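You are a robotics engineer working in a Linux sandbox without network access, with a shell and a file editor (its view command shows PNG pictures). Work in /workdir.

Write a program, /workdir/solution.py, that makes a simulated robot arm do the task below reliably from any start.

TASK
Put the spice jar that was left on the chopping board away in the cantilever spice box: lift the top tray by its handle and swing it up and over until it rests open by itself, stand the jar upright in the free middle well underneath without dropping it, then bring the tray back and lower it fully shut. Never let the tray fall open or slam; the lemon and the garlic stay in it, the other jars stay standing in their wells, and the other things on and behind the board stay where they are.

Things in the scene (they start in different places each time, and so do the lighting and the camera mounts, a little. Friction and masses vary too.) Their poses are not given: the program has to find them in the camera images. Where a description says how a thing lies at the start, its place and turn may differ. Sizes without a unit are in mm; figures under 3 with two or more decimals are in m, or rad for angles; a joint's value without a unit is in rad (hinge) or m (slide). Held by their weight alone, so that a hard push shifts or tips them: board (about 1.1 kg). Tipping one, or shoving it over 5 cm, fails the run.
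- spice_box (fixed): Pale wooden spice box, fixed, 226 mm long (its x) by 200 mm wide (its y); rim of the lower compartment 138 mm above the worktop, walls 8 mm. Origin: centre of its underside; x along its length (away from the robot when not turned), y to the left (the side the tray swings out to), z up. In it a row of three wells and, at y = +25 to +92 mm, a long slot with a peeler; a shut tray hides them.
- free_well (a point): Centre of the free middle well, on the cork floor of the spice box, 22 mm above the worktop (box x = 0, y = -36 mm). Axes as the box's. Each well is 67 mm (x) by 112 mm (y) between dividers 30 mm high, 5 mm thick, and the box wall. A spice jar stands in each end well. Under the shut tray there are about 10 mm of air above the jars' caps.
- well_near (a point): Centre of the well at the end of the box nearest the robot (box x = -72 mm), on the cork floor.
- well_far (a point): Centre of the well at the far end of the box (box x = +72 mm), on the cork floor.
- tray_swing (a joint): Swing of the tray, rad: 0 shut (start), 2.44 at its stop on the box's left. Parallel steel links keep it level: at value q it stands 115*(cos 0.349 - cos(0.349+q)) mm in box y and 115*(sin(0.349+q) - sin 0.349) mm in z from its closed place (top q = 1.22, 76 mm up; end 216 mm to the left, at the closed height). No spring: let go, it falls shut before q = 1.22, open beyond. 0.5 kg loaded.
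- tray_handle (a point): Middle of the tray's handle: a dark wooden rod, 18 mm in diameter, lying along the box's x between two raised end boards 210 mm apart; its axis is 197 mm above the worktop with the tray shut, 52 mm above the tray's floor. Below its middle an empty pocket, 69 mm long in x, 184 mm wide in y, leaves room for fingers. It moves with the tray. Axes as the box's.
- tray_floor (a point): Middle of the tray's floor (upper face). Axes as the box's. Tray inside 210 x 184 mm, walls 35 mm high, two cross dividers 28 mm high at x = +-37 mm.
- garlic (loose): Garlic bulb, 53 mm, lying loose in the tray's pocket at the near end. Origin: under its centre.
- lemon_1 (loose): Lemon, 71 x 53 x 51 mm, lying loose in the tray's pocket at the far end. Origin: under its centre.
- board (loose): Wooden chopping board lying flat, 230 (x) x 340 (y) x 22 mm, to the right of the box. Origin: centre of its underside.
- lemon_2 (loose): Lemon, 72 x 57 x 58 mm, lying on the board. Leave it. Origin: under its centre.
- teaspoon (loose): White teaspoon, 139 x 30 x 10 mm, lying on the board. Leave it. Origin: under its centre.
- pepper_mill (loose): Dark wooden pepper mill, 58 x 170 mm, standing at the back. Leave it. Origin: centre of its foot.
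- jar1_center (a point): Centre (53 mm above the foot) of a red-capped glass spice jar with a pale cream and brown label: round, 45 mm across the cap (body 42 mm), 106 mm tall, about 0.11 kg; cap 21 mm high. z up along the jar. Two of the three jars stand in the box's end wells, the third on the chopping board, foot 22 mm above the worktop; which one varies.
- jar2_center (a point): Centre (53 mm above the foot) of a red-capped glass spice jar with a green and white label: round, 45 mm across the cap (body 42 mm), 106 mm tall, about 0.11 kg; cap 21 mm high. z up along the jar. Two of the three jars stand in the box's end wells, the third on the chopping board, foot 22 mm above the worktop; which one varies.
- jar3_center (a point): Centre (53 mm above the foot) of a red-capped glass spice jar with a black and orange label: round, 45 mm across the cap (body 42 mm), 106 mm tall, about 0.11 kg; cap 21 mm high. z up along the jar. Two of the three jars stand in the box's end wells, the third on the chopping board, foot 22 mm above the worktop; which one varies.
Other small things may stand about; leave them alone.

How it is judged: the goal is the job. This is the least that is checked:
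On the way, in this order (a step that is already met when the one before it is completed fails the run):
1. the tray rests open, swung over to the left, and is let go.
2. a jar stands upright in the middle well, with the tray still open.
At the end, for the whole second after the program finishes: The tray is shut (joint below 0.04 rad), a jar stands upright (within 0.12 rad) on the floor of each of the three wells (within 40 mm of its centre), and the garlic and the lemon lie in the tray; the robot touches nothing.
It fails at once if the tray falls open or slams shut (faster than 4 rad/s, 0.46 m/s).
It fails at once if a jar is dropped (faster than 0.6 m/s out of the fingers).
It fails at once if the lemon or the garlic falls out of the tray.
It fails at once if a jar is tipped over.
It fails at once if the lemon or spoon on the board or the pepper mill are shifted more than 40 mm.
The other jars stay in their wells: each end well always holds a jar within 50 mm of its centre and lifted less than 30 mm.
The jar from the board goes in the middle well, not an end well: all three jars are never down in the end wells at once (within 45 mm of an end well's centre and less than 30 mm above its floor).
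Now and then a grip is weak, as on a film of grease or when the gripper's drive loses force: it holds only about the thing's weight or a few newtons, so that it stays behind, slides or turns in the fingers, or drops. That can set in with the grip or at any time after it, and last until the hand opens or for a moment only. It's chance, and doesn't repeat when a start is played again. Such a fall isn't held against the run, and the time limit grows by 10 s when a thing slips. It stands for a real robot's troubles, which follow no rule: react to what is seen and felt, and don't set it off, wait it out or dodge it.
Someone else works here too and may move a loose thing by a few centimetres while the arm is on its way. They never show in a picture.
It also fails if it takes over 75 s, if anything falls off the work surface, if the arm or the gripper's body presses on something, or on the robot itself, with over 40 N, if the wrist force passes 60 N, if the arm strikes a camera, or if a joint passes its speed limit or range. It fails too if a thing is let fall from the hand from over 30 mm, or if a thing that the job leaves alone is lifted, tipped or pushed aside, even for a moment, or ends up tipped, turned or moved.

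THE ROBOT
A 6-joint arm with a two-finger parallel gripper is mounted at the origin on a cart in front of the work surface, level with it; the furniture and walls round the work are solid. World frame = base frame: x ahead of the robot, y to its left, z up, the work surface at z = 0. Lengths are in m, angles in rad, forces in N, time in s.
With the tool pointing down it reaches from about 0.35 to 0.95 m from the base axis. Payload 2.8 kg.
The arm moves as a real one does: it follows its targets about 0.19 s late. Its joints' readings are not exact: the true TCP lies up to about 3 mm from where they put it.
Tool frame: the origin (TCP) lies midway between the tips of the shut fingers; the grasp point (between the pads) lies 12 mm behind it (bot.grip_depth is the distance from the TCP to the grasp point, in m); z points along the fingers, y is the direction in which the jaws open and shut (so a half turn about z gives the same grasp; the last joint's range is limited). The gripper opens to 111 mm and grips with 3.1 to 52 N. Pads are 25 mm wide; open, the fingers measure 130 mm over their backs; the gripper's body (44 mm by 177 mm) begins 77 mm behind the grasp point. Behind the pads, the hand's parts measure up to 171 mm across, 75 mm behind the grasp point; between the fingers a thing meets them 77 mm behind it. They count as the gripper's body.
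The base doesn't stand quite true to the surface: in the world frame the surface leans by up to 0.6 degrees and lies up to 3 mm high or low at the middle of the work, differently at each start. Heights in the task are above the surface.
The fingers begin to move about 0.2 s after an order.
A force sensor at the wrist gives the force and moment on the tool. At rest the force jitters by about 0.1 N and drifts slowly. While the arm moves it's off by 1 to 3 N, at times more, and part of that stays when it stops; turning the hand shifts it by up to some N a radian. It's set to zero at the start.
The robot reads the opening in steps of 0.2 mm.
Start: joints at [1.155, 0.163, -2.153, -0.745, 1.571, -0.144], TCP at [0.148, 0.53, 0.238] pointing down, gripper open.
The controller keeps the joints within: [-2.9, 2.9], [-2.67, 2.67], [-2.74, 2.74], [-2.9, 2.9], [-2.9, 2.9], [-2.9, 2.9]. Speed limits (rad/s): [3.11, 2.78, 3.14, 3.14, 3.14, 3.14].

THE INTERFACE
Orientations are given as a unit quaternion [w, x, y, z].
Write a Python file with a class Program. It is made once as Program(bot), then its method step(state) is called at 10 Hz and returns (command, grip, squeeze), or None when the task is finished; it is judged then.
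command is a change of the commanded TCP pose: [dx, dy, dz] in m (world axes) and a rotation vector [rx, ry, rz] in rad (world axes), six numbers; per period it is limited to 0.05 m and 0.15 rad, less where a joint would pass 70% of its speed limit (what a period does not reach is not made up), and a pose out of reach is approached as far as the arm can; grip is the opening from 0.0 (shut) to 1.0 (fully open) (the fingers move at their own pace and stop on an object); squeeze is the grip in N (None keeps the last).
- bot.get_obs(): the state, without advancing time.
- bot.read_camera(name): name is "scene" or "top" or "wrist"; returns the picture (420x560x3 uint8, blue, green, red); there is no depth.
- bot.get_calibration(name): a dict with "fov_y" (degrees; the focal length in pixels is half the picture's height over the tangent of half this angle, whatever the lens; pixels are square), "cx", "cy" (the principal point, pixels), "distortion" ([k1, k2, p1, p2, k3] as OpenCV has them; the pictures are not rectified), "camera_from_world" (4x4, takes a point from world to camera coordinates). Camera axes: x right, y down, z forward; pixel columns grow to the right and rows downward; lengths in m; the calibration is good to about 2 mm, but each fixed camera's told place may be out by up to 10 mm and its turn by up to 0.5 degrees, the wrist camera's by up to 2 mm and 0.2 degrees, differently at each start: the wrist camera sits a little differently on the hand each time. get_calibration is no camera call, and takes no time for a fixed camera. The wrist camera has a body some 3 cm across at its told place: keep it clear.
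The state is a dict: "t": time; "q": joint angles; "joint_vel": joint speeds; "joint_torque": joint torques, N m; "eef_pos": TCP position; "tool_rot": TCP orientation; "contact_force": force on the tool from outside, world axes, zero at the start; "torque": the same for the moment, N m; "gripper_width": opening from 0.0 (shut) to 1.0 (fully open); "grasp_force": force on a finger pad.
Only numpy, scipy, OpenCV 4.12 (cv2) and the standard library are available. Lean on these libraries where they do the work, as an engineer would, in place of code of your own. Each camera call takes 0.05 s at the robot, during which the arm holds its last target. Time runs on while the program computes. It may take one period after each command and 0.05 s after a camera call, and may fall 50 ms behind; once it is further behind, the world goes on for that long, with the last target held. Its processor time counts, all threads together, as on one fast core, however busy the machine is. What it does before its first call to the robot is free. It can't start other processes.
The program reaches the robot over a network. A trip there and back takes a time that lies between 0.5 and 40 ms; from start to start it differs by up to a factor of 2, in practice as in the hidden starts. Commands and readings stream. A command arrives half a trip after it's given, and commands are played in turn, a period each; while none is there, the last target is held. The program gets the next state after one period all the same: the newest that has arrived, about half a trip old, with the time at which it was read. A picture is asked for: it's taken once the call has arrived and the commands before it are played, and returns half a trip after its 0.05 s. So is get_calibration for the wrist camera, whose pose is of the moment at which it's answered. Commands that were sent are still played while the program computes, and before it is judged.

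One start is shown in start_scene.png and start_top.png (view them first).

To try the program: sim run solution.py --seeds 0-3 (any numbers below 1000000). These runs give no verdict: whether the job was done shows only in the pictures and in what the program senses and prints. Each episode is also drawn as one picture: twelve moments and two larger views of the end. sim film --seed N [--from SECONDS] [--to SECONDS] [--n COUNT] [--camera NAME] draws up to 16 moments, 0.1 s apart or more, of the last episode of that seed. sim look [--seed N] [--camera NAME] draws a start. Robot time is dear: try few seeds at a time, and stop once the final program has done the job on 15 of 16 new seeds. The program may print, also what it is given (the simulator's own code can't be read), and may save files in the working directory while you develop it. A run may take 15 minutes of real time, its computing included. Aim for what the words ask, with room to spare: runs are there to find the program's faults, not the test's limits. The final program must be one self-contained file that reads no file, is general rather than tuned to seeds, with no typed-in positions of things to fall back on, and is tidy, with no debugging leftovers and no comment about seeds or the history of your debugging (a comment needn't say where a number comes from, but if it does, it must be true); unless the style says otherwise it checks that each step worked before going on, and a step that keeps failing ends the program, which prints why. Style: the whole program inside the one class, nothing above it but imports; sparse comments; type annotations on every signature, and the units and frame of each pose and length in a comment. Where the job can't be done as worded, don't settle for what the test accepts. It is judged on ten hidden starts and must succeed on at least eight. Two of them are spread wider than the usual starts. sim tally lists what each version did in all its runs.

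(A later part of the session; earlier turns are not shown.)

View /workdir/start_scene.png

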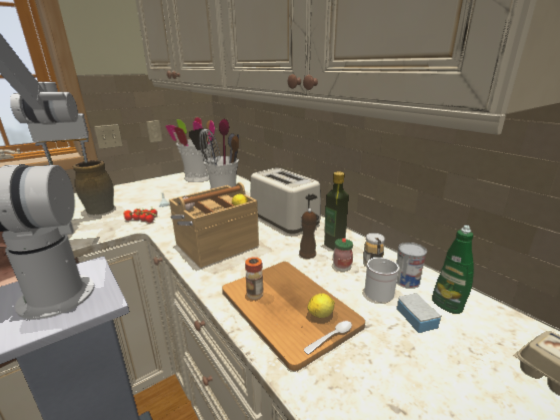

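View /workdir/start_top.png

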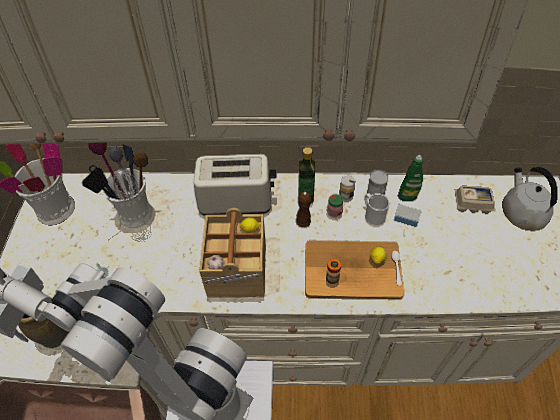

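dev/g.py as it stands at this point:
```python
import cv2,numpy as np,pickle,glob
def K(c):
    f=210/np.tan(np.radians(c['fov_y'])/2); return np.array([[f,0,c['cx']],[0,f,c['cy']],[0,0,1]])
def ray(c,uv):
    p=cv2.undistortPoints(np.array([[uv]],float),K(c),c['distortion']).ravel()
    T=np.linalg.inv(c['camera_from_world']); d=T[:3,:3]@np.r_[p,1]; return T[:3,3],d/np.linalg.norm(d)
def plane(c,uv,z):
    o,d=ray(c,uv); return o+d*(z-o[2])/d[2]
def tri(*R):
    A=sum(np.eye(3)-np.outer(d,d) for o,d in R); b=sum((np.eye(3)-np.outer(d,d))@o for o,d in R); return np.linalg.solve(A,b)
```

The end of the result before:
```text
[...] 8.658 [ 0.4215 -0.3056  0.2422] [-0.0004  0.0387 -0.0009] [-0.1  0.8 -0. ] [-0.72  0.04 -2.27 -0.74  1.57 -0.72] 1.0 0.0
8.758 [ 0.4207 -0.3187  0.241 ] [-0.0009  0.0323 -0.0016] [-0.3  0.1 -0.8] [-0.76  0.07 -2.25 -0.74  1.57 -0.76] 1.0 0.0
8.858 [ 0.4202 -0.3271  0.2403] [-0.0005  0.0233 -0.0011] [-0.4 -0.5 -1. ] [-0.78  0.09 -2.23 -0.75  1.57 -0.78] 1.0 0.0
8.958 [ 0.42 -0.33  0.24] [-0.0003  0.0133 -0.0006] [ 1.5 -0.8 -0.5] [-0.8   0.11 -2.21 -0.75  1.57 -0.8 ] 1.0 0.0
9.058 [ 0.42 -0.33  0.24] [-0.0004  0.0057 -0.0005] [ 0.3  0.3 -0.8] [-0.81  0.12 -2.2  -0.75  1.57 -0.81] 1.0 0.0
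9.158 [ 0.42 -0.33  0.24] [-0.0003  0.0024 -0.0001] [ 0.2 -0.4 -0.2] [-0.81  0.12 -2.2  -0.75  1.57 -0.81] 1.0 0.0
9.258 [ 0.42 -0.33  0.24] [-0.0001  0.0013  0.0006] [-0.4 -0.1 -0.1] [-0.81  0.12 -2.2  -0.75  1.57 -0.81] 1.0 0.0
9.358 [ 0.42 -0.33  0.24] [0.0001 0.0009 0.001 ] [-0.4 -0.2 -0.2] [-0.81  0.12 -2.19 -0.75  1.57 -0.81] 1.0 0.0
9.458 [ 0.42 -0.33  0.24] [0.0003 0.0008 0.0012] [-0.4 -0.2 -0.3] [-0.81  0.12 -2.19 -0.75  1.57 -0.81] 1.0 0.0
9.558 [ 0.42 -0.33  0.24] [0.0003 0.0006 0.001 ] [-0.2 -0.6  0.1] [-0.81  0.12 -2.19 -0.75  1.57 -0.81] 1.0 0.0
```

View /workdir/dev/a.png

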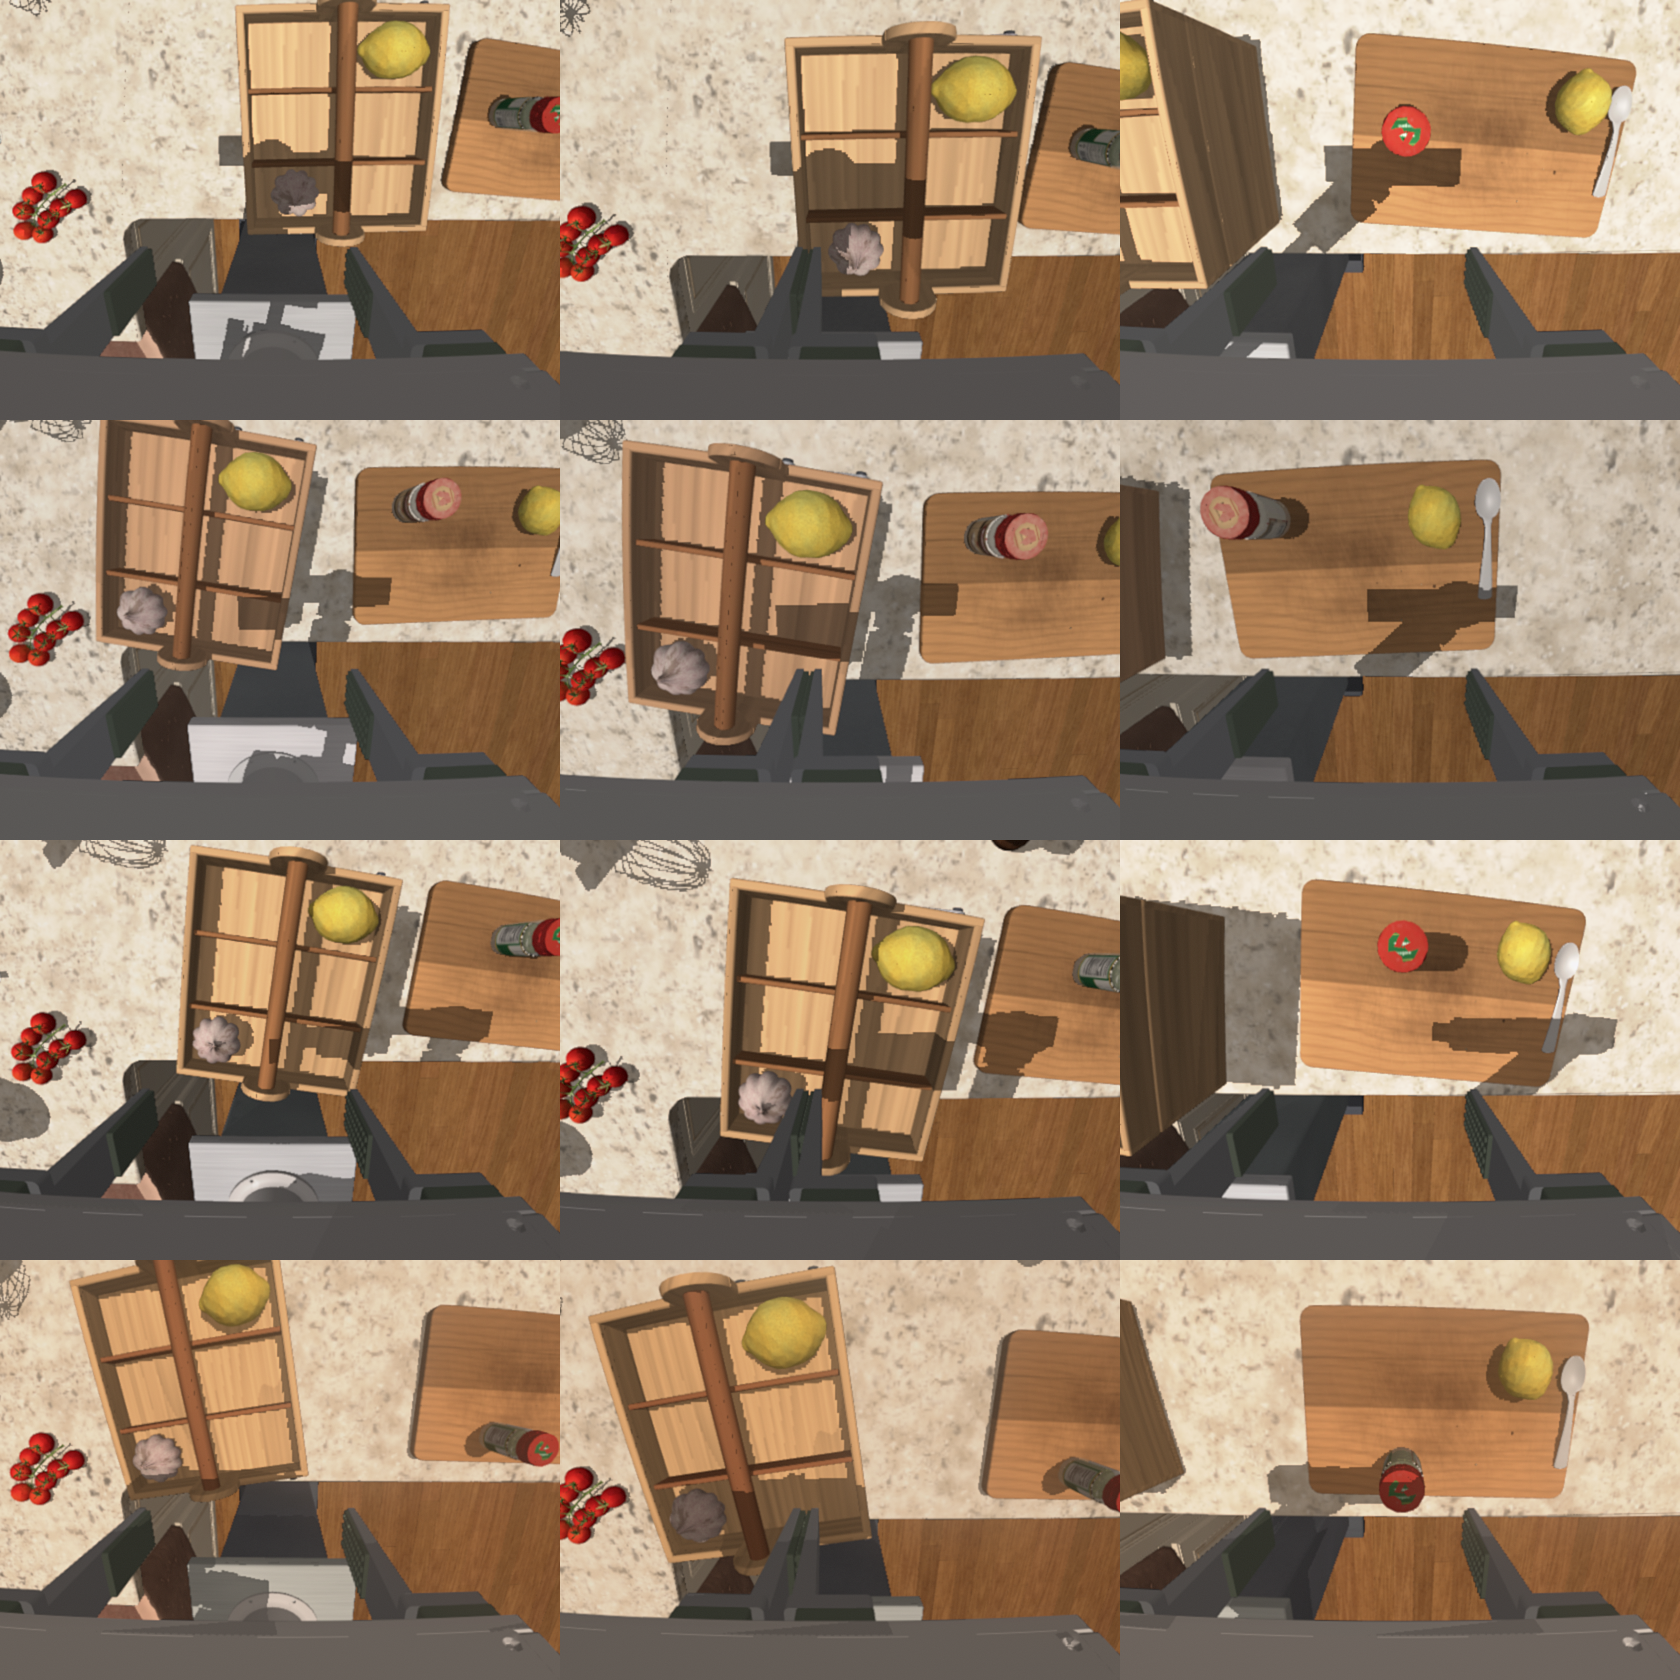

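```bash
cd /workdir; for i in $(seq 10 33); do p=$(sim look --seed $i --camera top | awk '{print $2}'); cp $p dev/top_$i.png; done; cd dev; python3 -c "
from g import *
I=[cv2.resize(cv2.imread(f'top_{i}.png')[165:325,150:450],None,fx=1.6,fy=1.6) for i in range(10,34)]
cv2.imwrite('a.png',np.vstack([np.hstack(I[i:i+4]) for i in range(0,24,4)]))
D=[pickle.load(open(f,'rb')) for f in sorted(glob.glob('v_*'))]
cv2.imwrite('b.png',np.vstack([np.hstack([cv2.resize(d['w2'][0][0:330,50:500],None,fx=2,fy=2,interpolation=cv2.INTER_CUBIC) for d in D[i:i+2]]) for i in (0,2)]))
"
```

View /workdir/dev/a.png

View /workdir/dev/b.png

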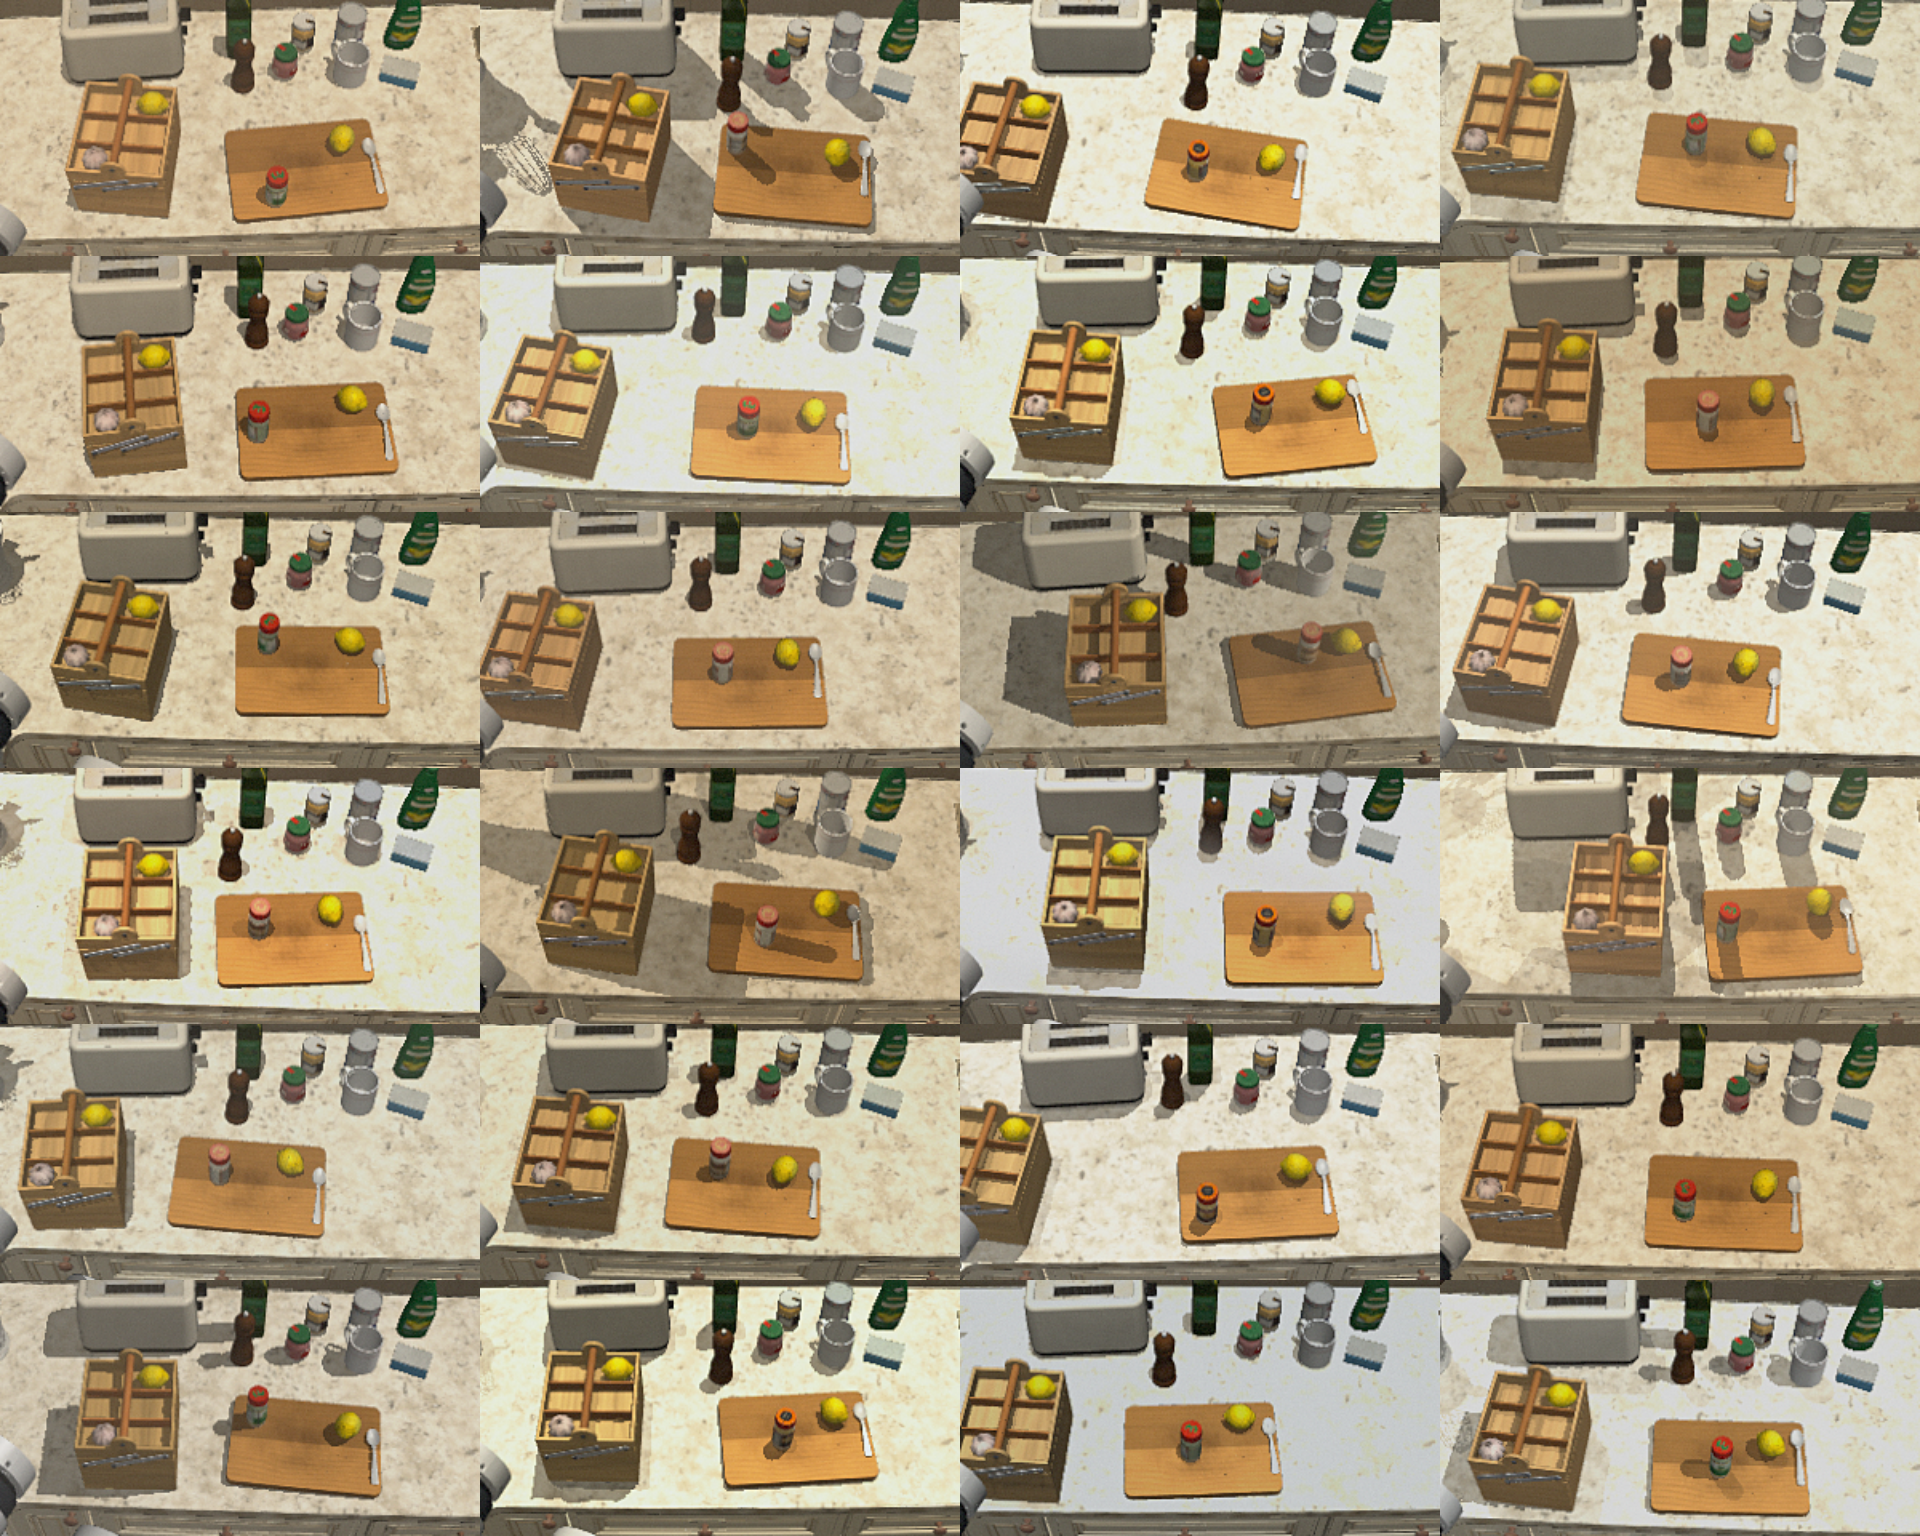

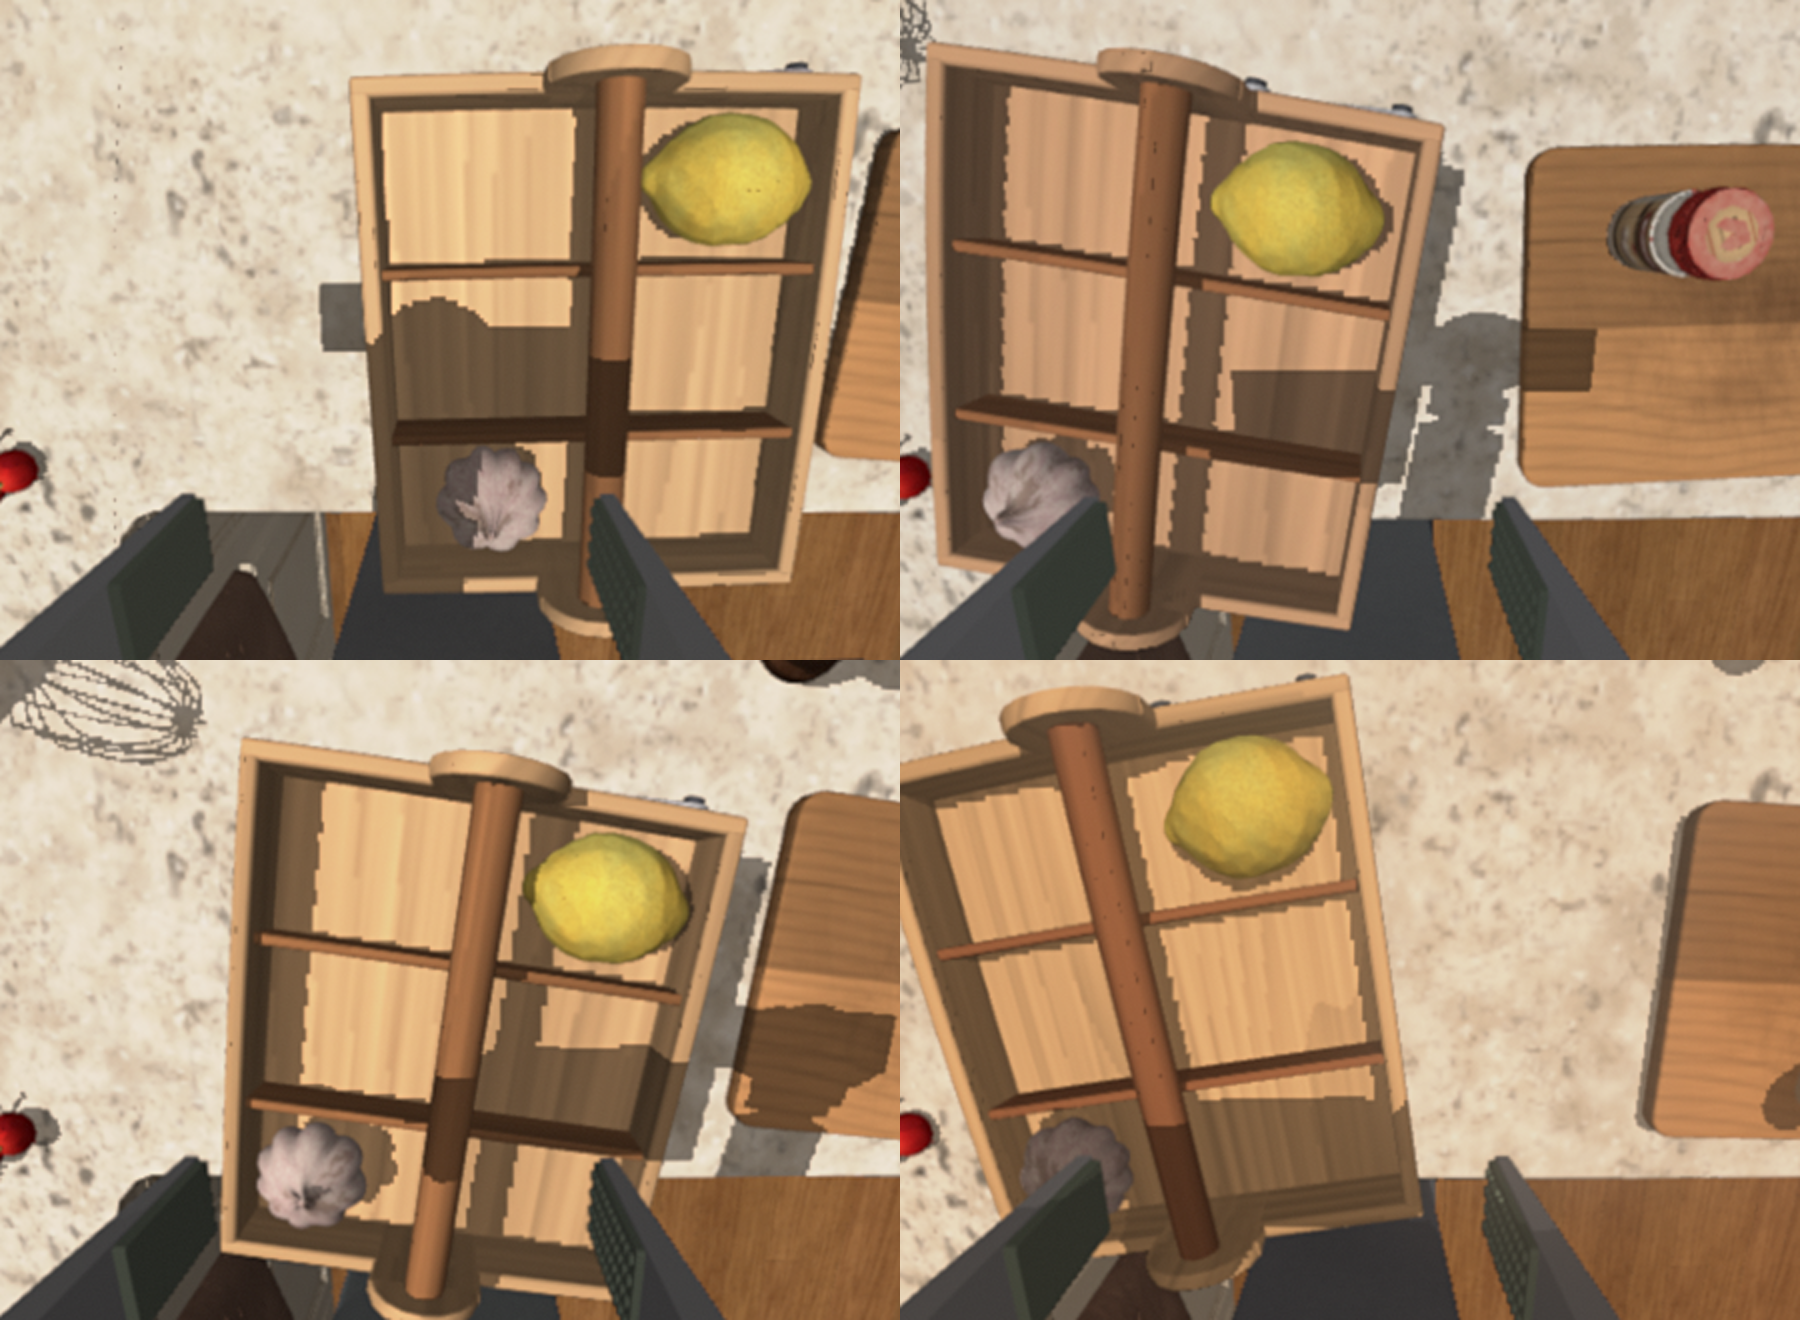

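```bash
cd /workdir; cat > dev/per.py <<'E'
import cv2, numpy as np
from scipy.optimize import minimize
class P:
    def view(s, img, cal):
        f=img.shape[0]/2/np.tan(np.radians(cal['fov_y'])/2)
        K=np.array([[f,0,cal['cx']],[0,f,cal['cy']],[0,0,1]])
        img=cv2.undistort(img,K,np.asarray(cal['distortion'],float))
        b,g,r=cv2.split(cv2.GaussianBlur(img.astype(np.float32),(0,0),0.8)+12)
        T=np.asarray(cal['camera_from_world'])
        return dict(img=img,P=K@T[:3],eye=-T[:3,:3].T@T[:3,3],feat=cv2.merge([np.sqrt(r+g+b)/8,2.5*np.log(r/g)*2,np.log(g/b)*2.5]))
    def pix(s,v,p):
        h=p@v['P'][:,:3].T+v['P'][:,3]
        return (h[...,:2]/h[...,2:]).astype(np.float32)
    def sample(s,v,p,key='feat'):
        return cv2.remap(v[key],s.pix(v,p),None,cv2.INTER_LINEAR,borderMode=cv2.BORDER_REPLICATE)
    def tray_model(s,eye,n):
        # origin at the handle
        pts,nrm,dark=[],[],[]
        def edge(a,b,inw,d,m=1):
            k=n*m; pts.append(np.linspace(a,b,k)); nrm.append(np.tile(inw,(k,1))); dark.append(np.full(k,d))
        side=np.cross([1,0,0],eye); side/=np.linalg.norm(side)
        for sg in (-1,1):
            edge([-.09,0,0]+sg*.009*side,[.09,0,0]+sg*.009*side,-sg*side,True,3)
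            for w,l in ((.1,.113),(.092,.105)):
                edge([-.1,sg*w,-.017],[.1,sg*w,-.017],[0,1,0],False,2)
                for h in (-1,1): edge([sg*l,h*.04,-.017],[sg*l,h*.09,-.017],[1,0,0],False)
            for h in (-1,1):
                x=sg*.037; out=np.sign(x-eye[0])
                edge([x+out*.002,h*.025,-.024],[x+out*.002,h*.08,-.024],[-out,0,0],True)
        return np.vstack(pts),np.vstack(nrm),np.concatenate(dark)
    def score(s,v,model,poses,reach):
        pts,nrm,dark=model
        poses=np.atleast_2d(poses); c,sn=np.cos(poses[:,3:]),np.sin(poses[:,3:])
        def at(p): return s.sample(v,np.stack([c*p[:,0]-sn*p[:,1],sn*p[:,0]+c*p[:,1],0*c+p[:,2]],-1)+poses[:,None,:3])
        d=at(pts+reach*nrm)-at(pts-reach*nrm)
        e=np.where(dark,2*d[...,1],np.linalg.norm(d,axis=-1))
        return (e/(np.abs(e)+0.6)).mean(1)
    def fit(s,v,model,guess,span,step,reach,free):
        ax=[g+(np.arange(-int(a/b),int(a/b)+1)*b) for g,a,b in zip(guess,span,step)]
        poses=np.stack(np.meshgrid(*ax),-1).reshape(-1,4)
        m=tuple(a[::2] for a in model)
        best=poses[np.argmax(s.score(v,m,poses,max(reach,.6*step[0])))]
        B=np.diag(step)[free]
        r=minimize(lambda u:-s.score(v,model,best+u@B,reach)[0],np.zeros(len(B)),method='Nelder-Mead',options=dict(initial_simplex=np.vstack([np.zeros(len(B)),.5*np.eye(len(B))]),xatol=.02,fatol=1e-3))
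        return best+r.x@B,-r.fun
    def blobs(s,v):
        xs,ys=np.arange(.25,.8,.004),np.arange(-.8,.5,.004)
        G=np.stack(np.meshgrid(xs,ys,[.022],indexing='ij'),-1)[:,:,0]
        f=s.sample(v,G); f=f-np.median(f.reshape(-1,3),0)
        m=((f[...,1]>.45)&(f[...,1]/2+f[...,2]>.75)).astype(np.uint8)
        m=cv2.morphologyEx(m,cv2.MORPH_CLOSE,np.ones((3,3)))
        cs,_=cv2.findContours(m,cv2.RETR_EXTERNAL,cv2.CHAIN_APPROX_SIMPLE); cv2.drawContours(m,cs,-1,1,-1)
        m=cv2.morphologyEx(m,cv2.MORPH_OPEN,np.ones((19,19)),borderValue=0)
        n,lab,st,_=cv2.connectedComponentsWithStats(m)
        return [G[lab==i] for i in range(1,n) if st[i,4]*16e-6>.03],m
    def coarse(s,v):
        bl,m=s.blobs(v); out=[]
        for b in bl:
            c=b.mean(0); c=c+(v['eye']-c)*(.09-c[2])/(v['eye'][2]-c[2]); c[2]=.197
            out.append(s.fit(v,s.tray_model(v['eye']-c,5),np.r_[c,0],[.036,.036,0,.56],[.006,.006,.003,.07],.003,[0,1,3]))
        return out,bl,m
    def draw(s,v,model,pose,k=2):
        im=cv2.resize(v['img'],None,fx=k,fy=k,interpolation=cv2.INTER_CUBIC)
        c,sn=np.cos(pose[3]),np.sin(pose[3]); R=np.array([[c,-sn,0],[sn,c,0],[0,0,1]])
        for u in s.pix(v,model[0]@R.T+pose[:3]): cv2.circle(im,tuple(np.round((u+.5)*k-.5).astype(int).tolist()),1,(255,0,0),-1)
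        return im
E
cd dev; cat > t1.py <<'E'
from g import *; from per import *; import time
np.set_printoptions(precision=4,suppress=True,linewidth=200)
p=P(); D=[pickle.load(open(f,'rb')) for f in sorted(glob.glob('v_*'))]
I=[];W=[]
for d in D:
    v=p.view(*d['top'][:2]); o,bl,m=p.coarse(v); pose=max(o,key=lambda a:a[1])[0]; print(o)
    for k in ['w1','w2','w3']:
        t=time.time(); v=p.view(*d[k][:2]); M=p.tray_model(v['eye']-pose[:3],8)
        q,sc=p.fit(v,M,pose,[.024,.024,0,.09],[.004,.004,.004,.03],.0012,[0,1,2,3]); print('  ',k,q,sc,time.time()-t)
        if k=='w2': W.append(p.draw(v,M,q)[:660,100:1000])
cv2.imwrite('b.png',np.vstack([np.hstack(W[:2]),np.hstack(W[2:])]))
for i in range(10,34):
    t=time.time();v=p.view(cv2.imread(f'top_{i}.png'),D[0]['top'][1]); o,bl,m=p.coarse(v); pose=max(o,key=lambda a:a[1])[0]
    print(i,pose,np.array([a[1] for a in o]),[round(len(b)*16e-6,3) for b in bl],[b.mean(0)[:2] for b in bl],round(time.time()-t,2))
    I.append(p.draw(v,p.tray_model(v['eye']-pose[:3],5),pose)[370:630,260:600])
cv2.imwrite('a.png',np.vstack([np.hstack(I[i:i+6]) for i in range(0,24,6)]))
E
python3 t1.py
```

View /workdir/dev/a.png

View /workdir/dev/b.png

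```text
[(array([ 0.4121, -0.4572,  0.197 ,  0.5284]), np.float64(0.19462230801582336)), (array([ 0.5456, -0.0792,  0.197 ,  0.0358]), np.float64(0.34603404998779297))]
   w1 [ 0.5454 -0.0747  0.1906  0.0249] 0.37803319096565247 0.06073880195617676
   w2 [ 0.5456 -0.0747  0.1917  0.0153] 0.3332807123661041 0.06185650825500488
   w3 [ 0.5456 -0.0748  0.1919  0.0154] 0.33837780356407166 0.056249380111694336
[(array([ 0.3996, -0.2555,  0.197 , -0.2593]), np.float64(0.19411136209964752)), (array([ 0.5561,  0.0545,  0.197 , -0.1624]), np.float64(0.32387393712997437))]
   w1 [ 0.5429  0.0567  0.1966 -0.1672] 0.36041510105133057 0.04756760597229004
   w2 [ 0.5421  0.0574  0.1973 -0.1661] 0.31947723031044006 0.055092573165893555
   w3 [ 0.5421  0.0572  0.1973 -0.1669] 0.31847459077835083 0.061037540435791016
[(array([ 0.4093, -0.3975,  0.197 , -0.5585]), np.float64(0.18256941437721252)), (array([ 0.5464, -0.0212,  0.197 , -0.1427]), np.float64(0.3447597324848175))]
   w1 [ 0.5302 -0.0264  0.1941 -0.145 ] 0.37429994344711304 0.05822038650512695
   w2 [ 0.5291 -0.0257  0.1941 -0.1448] 0.3462173044681549 0.06767630577087402
   w3 [ 0.5291 -0.0257  0.1941 -0.1442] 0.33908864855766296 0.05060601234436035
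[(array([ 0.426 , -0.3939,  0.197 ,  0.1202]), np.float64(0.2059439718723297)), (array([0.5431, 0.0928, 0.197 , 0.1655]), np.float64(0.34901851415634155))]
   w1 [0.5497 0.0798 0.1958 0.1418] 0.328094482421875 0.05813336372375488
   w2 [0.5506 0.0814 0.1943 0.1477] 0.35826411843299866 0.05498647689819336
   w3 [0.5507 0.0815 0.1943 0.1482] 0.357227623462677 0.06272363662719727
10 [ 0.5319 -0.0086  0.197  -0.0633] [0.1859 0.2988] [0.07, 0.058] [array([ 0.4572, -0.3792]), array([0.5519, 0.0148])] 0.11
11 [ 0.5334 -0.032   0.197  -0.1664] [0.1891 0.3216] [0.072, 0.063] [array([ 0.4458, -0.3998]), array([ 0.5521, -0.005 ])] 0.13
12 [ 0.5193  0.1515  0.197  -0.1313] [0.1869 0.3686] [0.07, 0.057] [array([ 0.4484, -0.2994]), array([0.5465, 0.1815])] 0.12
13 [ 0.5766  0.1014  0.197  -0.0703] [0.1345 0.2979] [0.074, 0.062] [array([ 0.4703, -0.3211]), array([0.5989, 0.1417])] 0.13
14 [ 0.4717 -0.0183  0.197   0.1346] [0.2074 0.3535] [0.074, 0.055] [array([ 0.4437, -0.4072]), array([0.5506, 0.003 ])] 0.15
15 [ 0.4787  0.0988  0.197  -0.1623] [0.1753 0.3209] [0.075, 0.058] [array([ 0.4339, -0.3538]), array([0.5516, 0.1342])] 0.13
16 [ 0.478   0.0304  0.197  -0.0584] [0.2189 0.5354] [0.075, 0.062] [array([ 0.4577, -0.4504]), array([0.574 , 0.0533])] 0.14
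17 [ 0.5276  0.0364  0.197  -0.0284] [0.1649 0.3077] [0.075, 0.049] [array([ 0.4652, -0.3315]), array([0.598 , 0.0568])] 0.14
18 [ 0.5568  0.0122  0.197  -0.1376] [0.2019 0.3427] [0.069, 0.055] [array([ 0.4802, -0.391 ]), array([0.5845, 0.0505])] 0.14
19 [ 0.5304  0.1255  0.197  -0.1184] [0.1918 0.3043] [0.064, 0.041] [array([ 0.4482, -0.2895]), array([0.5562, 0.1618])] 0.13
20 [ 0.5377 -0.0697  0.197   0.0432] [0.223  0.3262] [0.049, 0.058] [array([ 0.4436, -0.4802]), array([ 0.5584, -0.0546])] 0.11
21 [ 0.5459  0.0848  0.197  -0.167 ] [0.1672 0.3271] [0.071, 0.044] [array([ 0.4517, -0.2877]), array([0.5725, 0.1137])] 0.12
22 [ 0.5371 -0.0136  0.197   0.0208] [0.1966 0.3892] [0.072, 0.057] [array([ 0.4549, -0.3526]), array([0.5604, 0.0072])] 0.14
23 [ 0.5613  0.0022  0.197  -0.1471] [0.1958 0.3172] [0.068, 0.059] [array([ 0.4712, -0.3768]), array([0.5865, 0.0375])] 0.15
24 [ 0.5684 -0.0288  0.197   0.0163] [0.1807 0.3494] [0.075, 0.061] [array([ 0.4577, -0.4615]), array([ 0.5936, -0.0085])] 0.15
25 [ 0.5535 -0.1161  0.197  -0.0363] [0.1768 0.3369] [0.071, 0.057] [array([ 0.4719, -0.4598]), array([ 0.5781, -0.1017])] 0.16
26 [0.48   0.1062 0.197  0.0651] [0.2017 0.4556] [0.071, 0.058] [array([ 0.4768, -0.2545]), array([0.5785, 0.1429])] 0.17
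27 [ 0.5532  0.0624  0.197  -0.0582] [0.1794 0.3368] [0.074, 0.061] [array([ 0.4719, -0.2969]), array([0.5753, 0.0939])] 0.15
28 [ 0.5216  0.1974  0.197  -0.1096] [0.1917 0.3536] [0.075, 0.064] [array([ 0.4557, -0.3674]), array([0.5421, 0.2351])] 0.15
29 [ 0.5148  0.0751  0.197  -0.0872] [0.1987 0.327 ] [0.071, 0.06] [array([ 0.4342, -0.3322]), array([0.5316, 0.1093])] 0.14
30 [ 0.5446 -0.0127  0.197   0.0161] [0.1838 0.3349] [0.069, 0.055] [array([ 0.4692, -0.3789]), array([0.5699, 0.0068])] 0.1
31 [0.5636 0.0269 0.197  0.0256] [0.206 0.344] [0.072, 0.061] [array([ 0.4863, -0.4064]), array([0.59  , 0.0505])] 0.09
32 [ 0.5137  0.1445  0.197  -0.0375] [0.2082 0.3674] [0.07, 0.063] [array([ 0.451, -0.236]), array([0.533 , 0.1781])] 0.09
33 [ 0.5004  0.0543  0.197  -0.1155] [0.2012 0.3501] [0.071, 0.062] [array([ 0.4133, -0.3433]), array([0.5165, 0.0857])] 0.09
```

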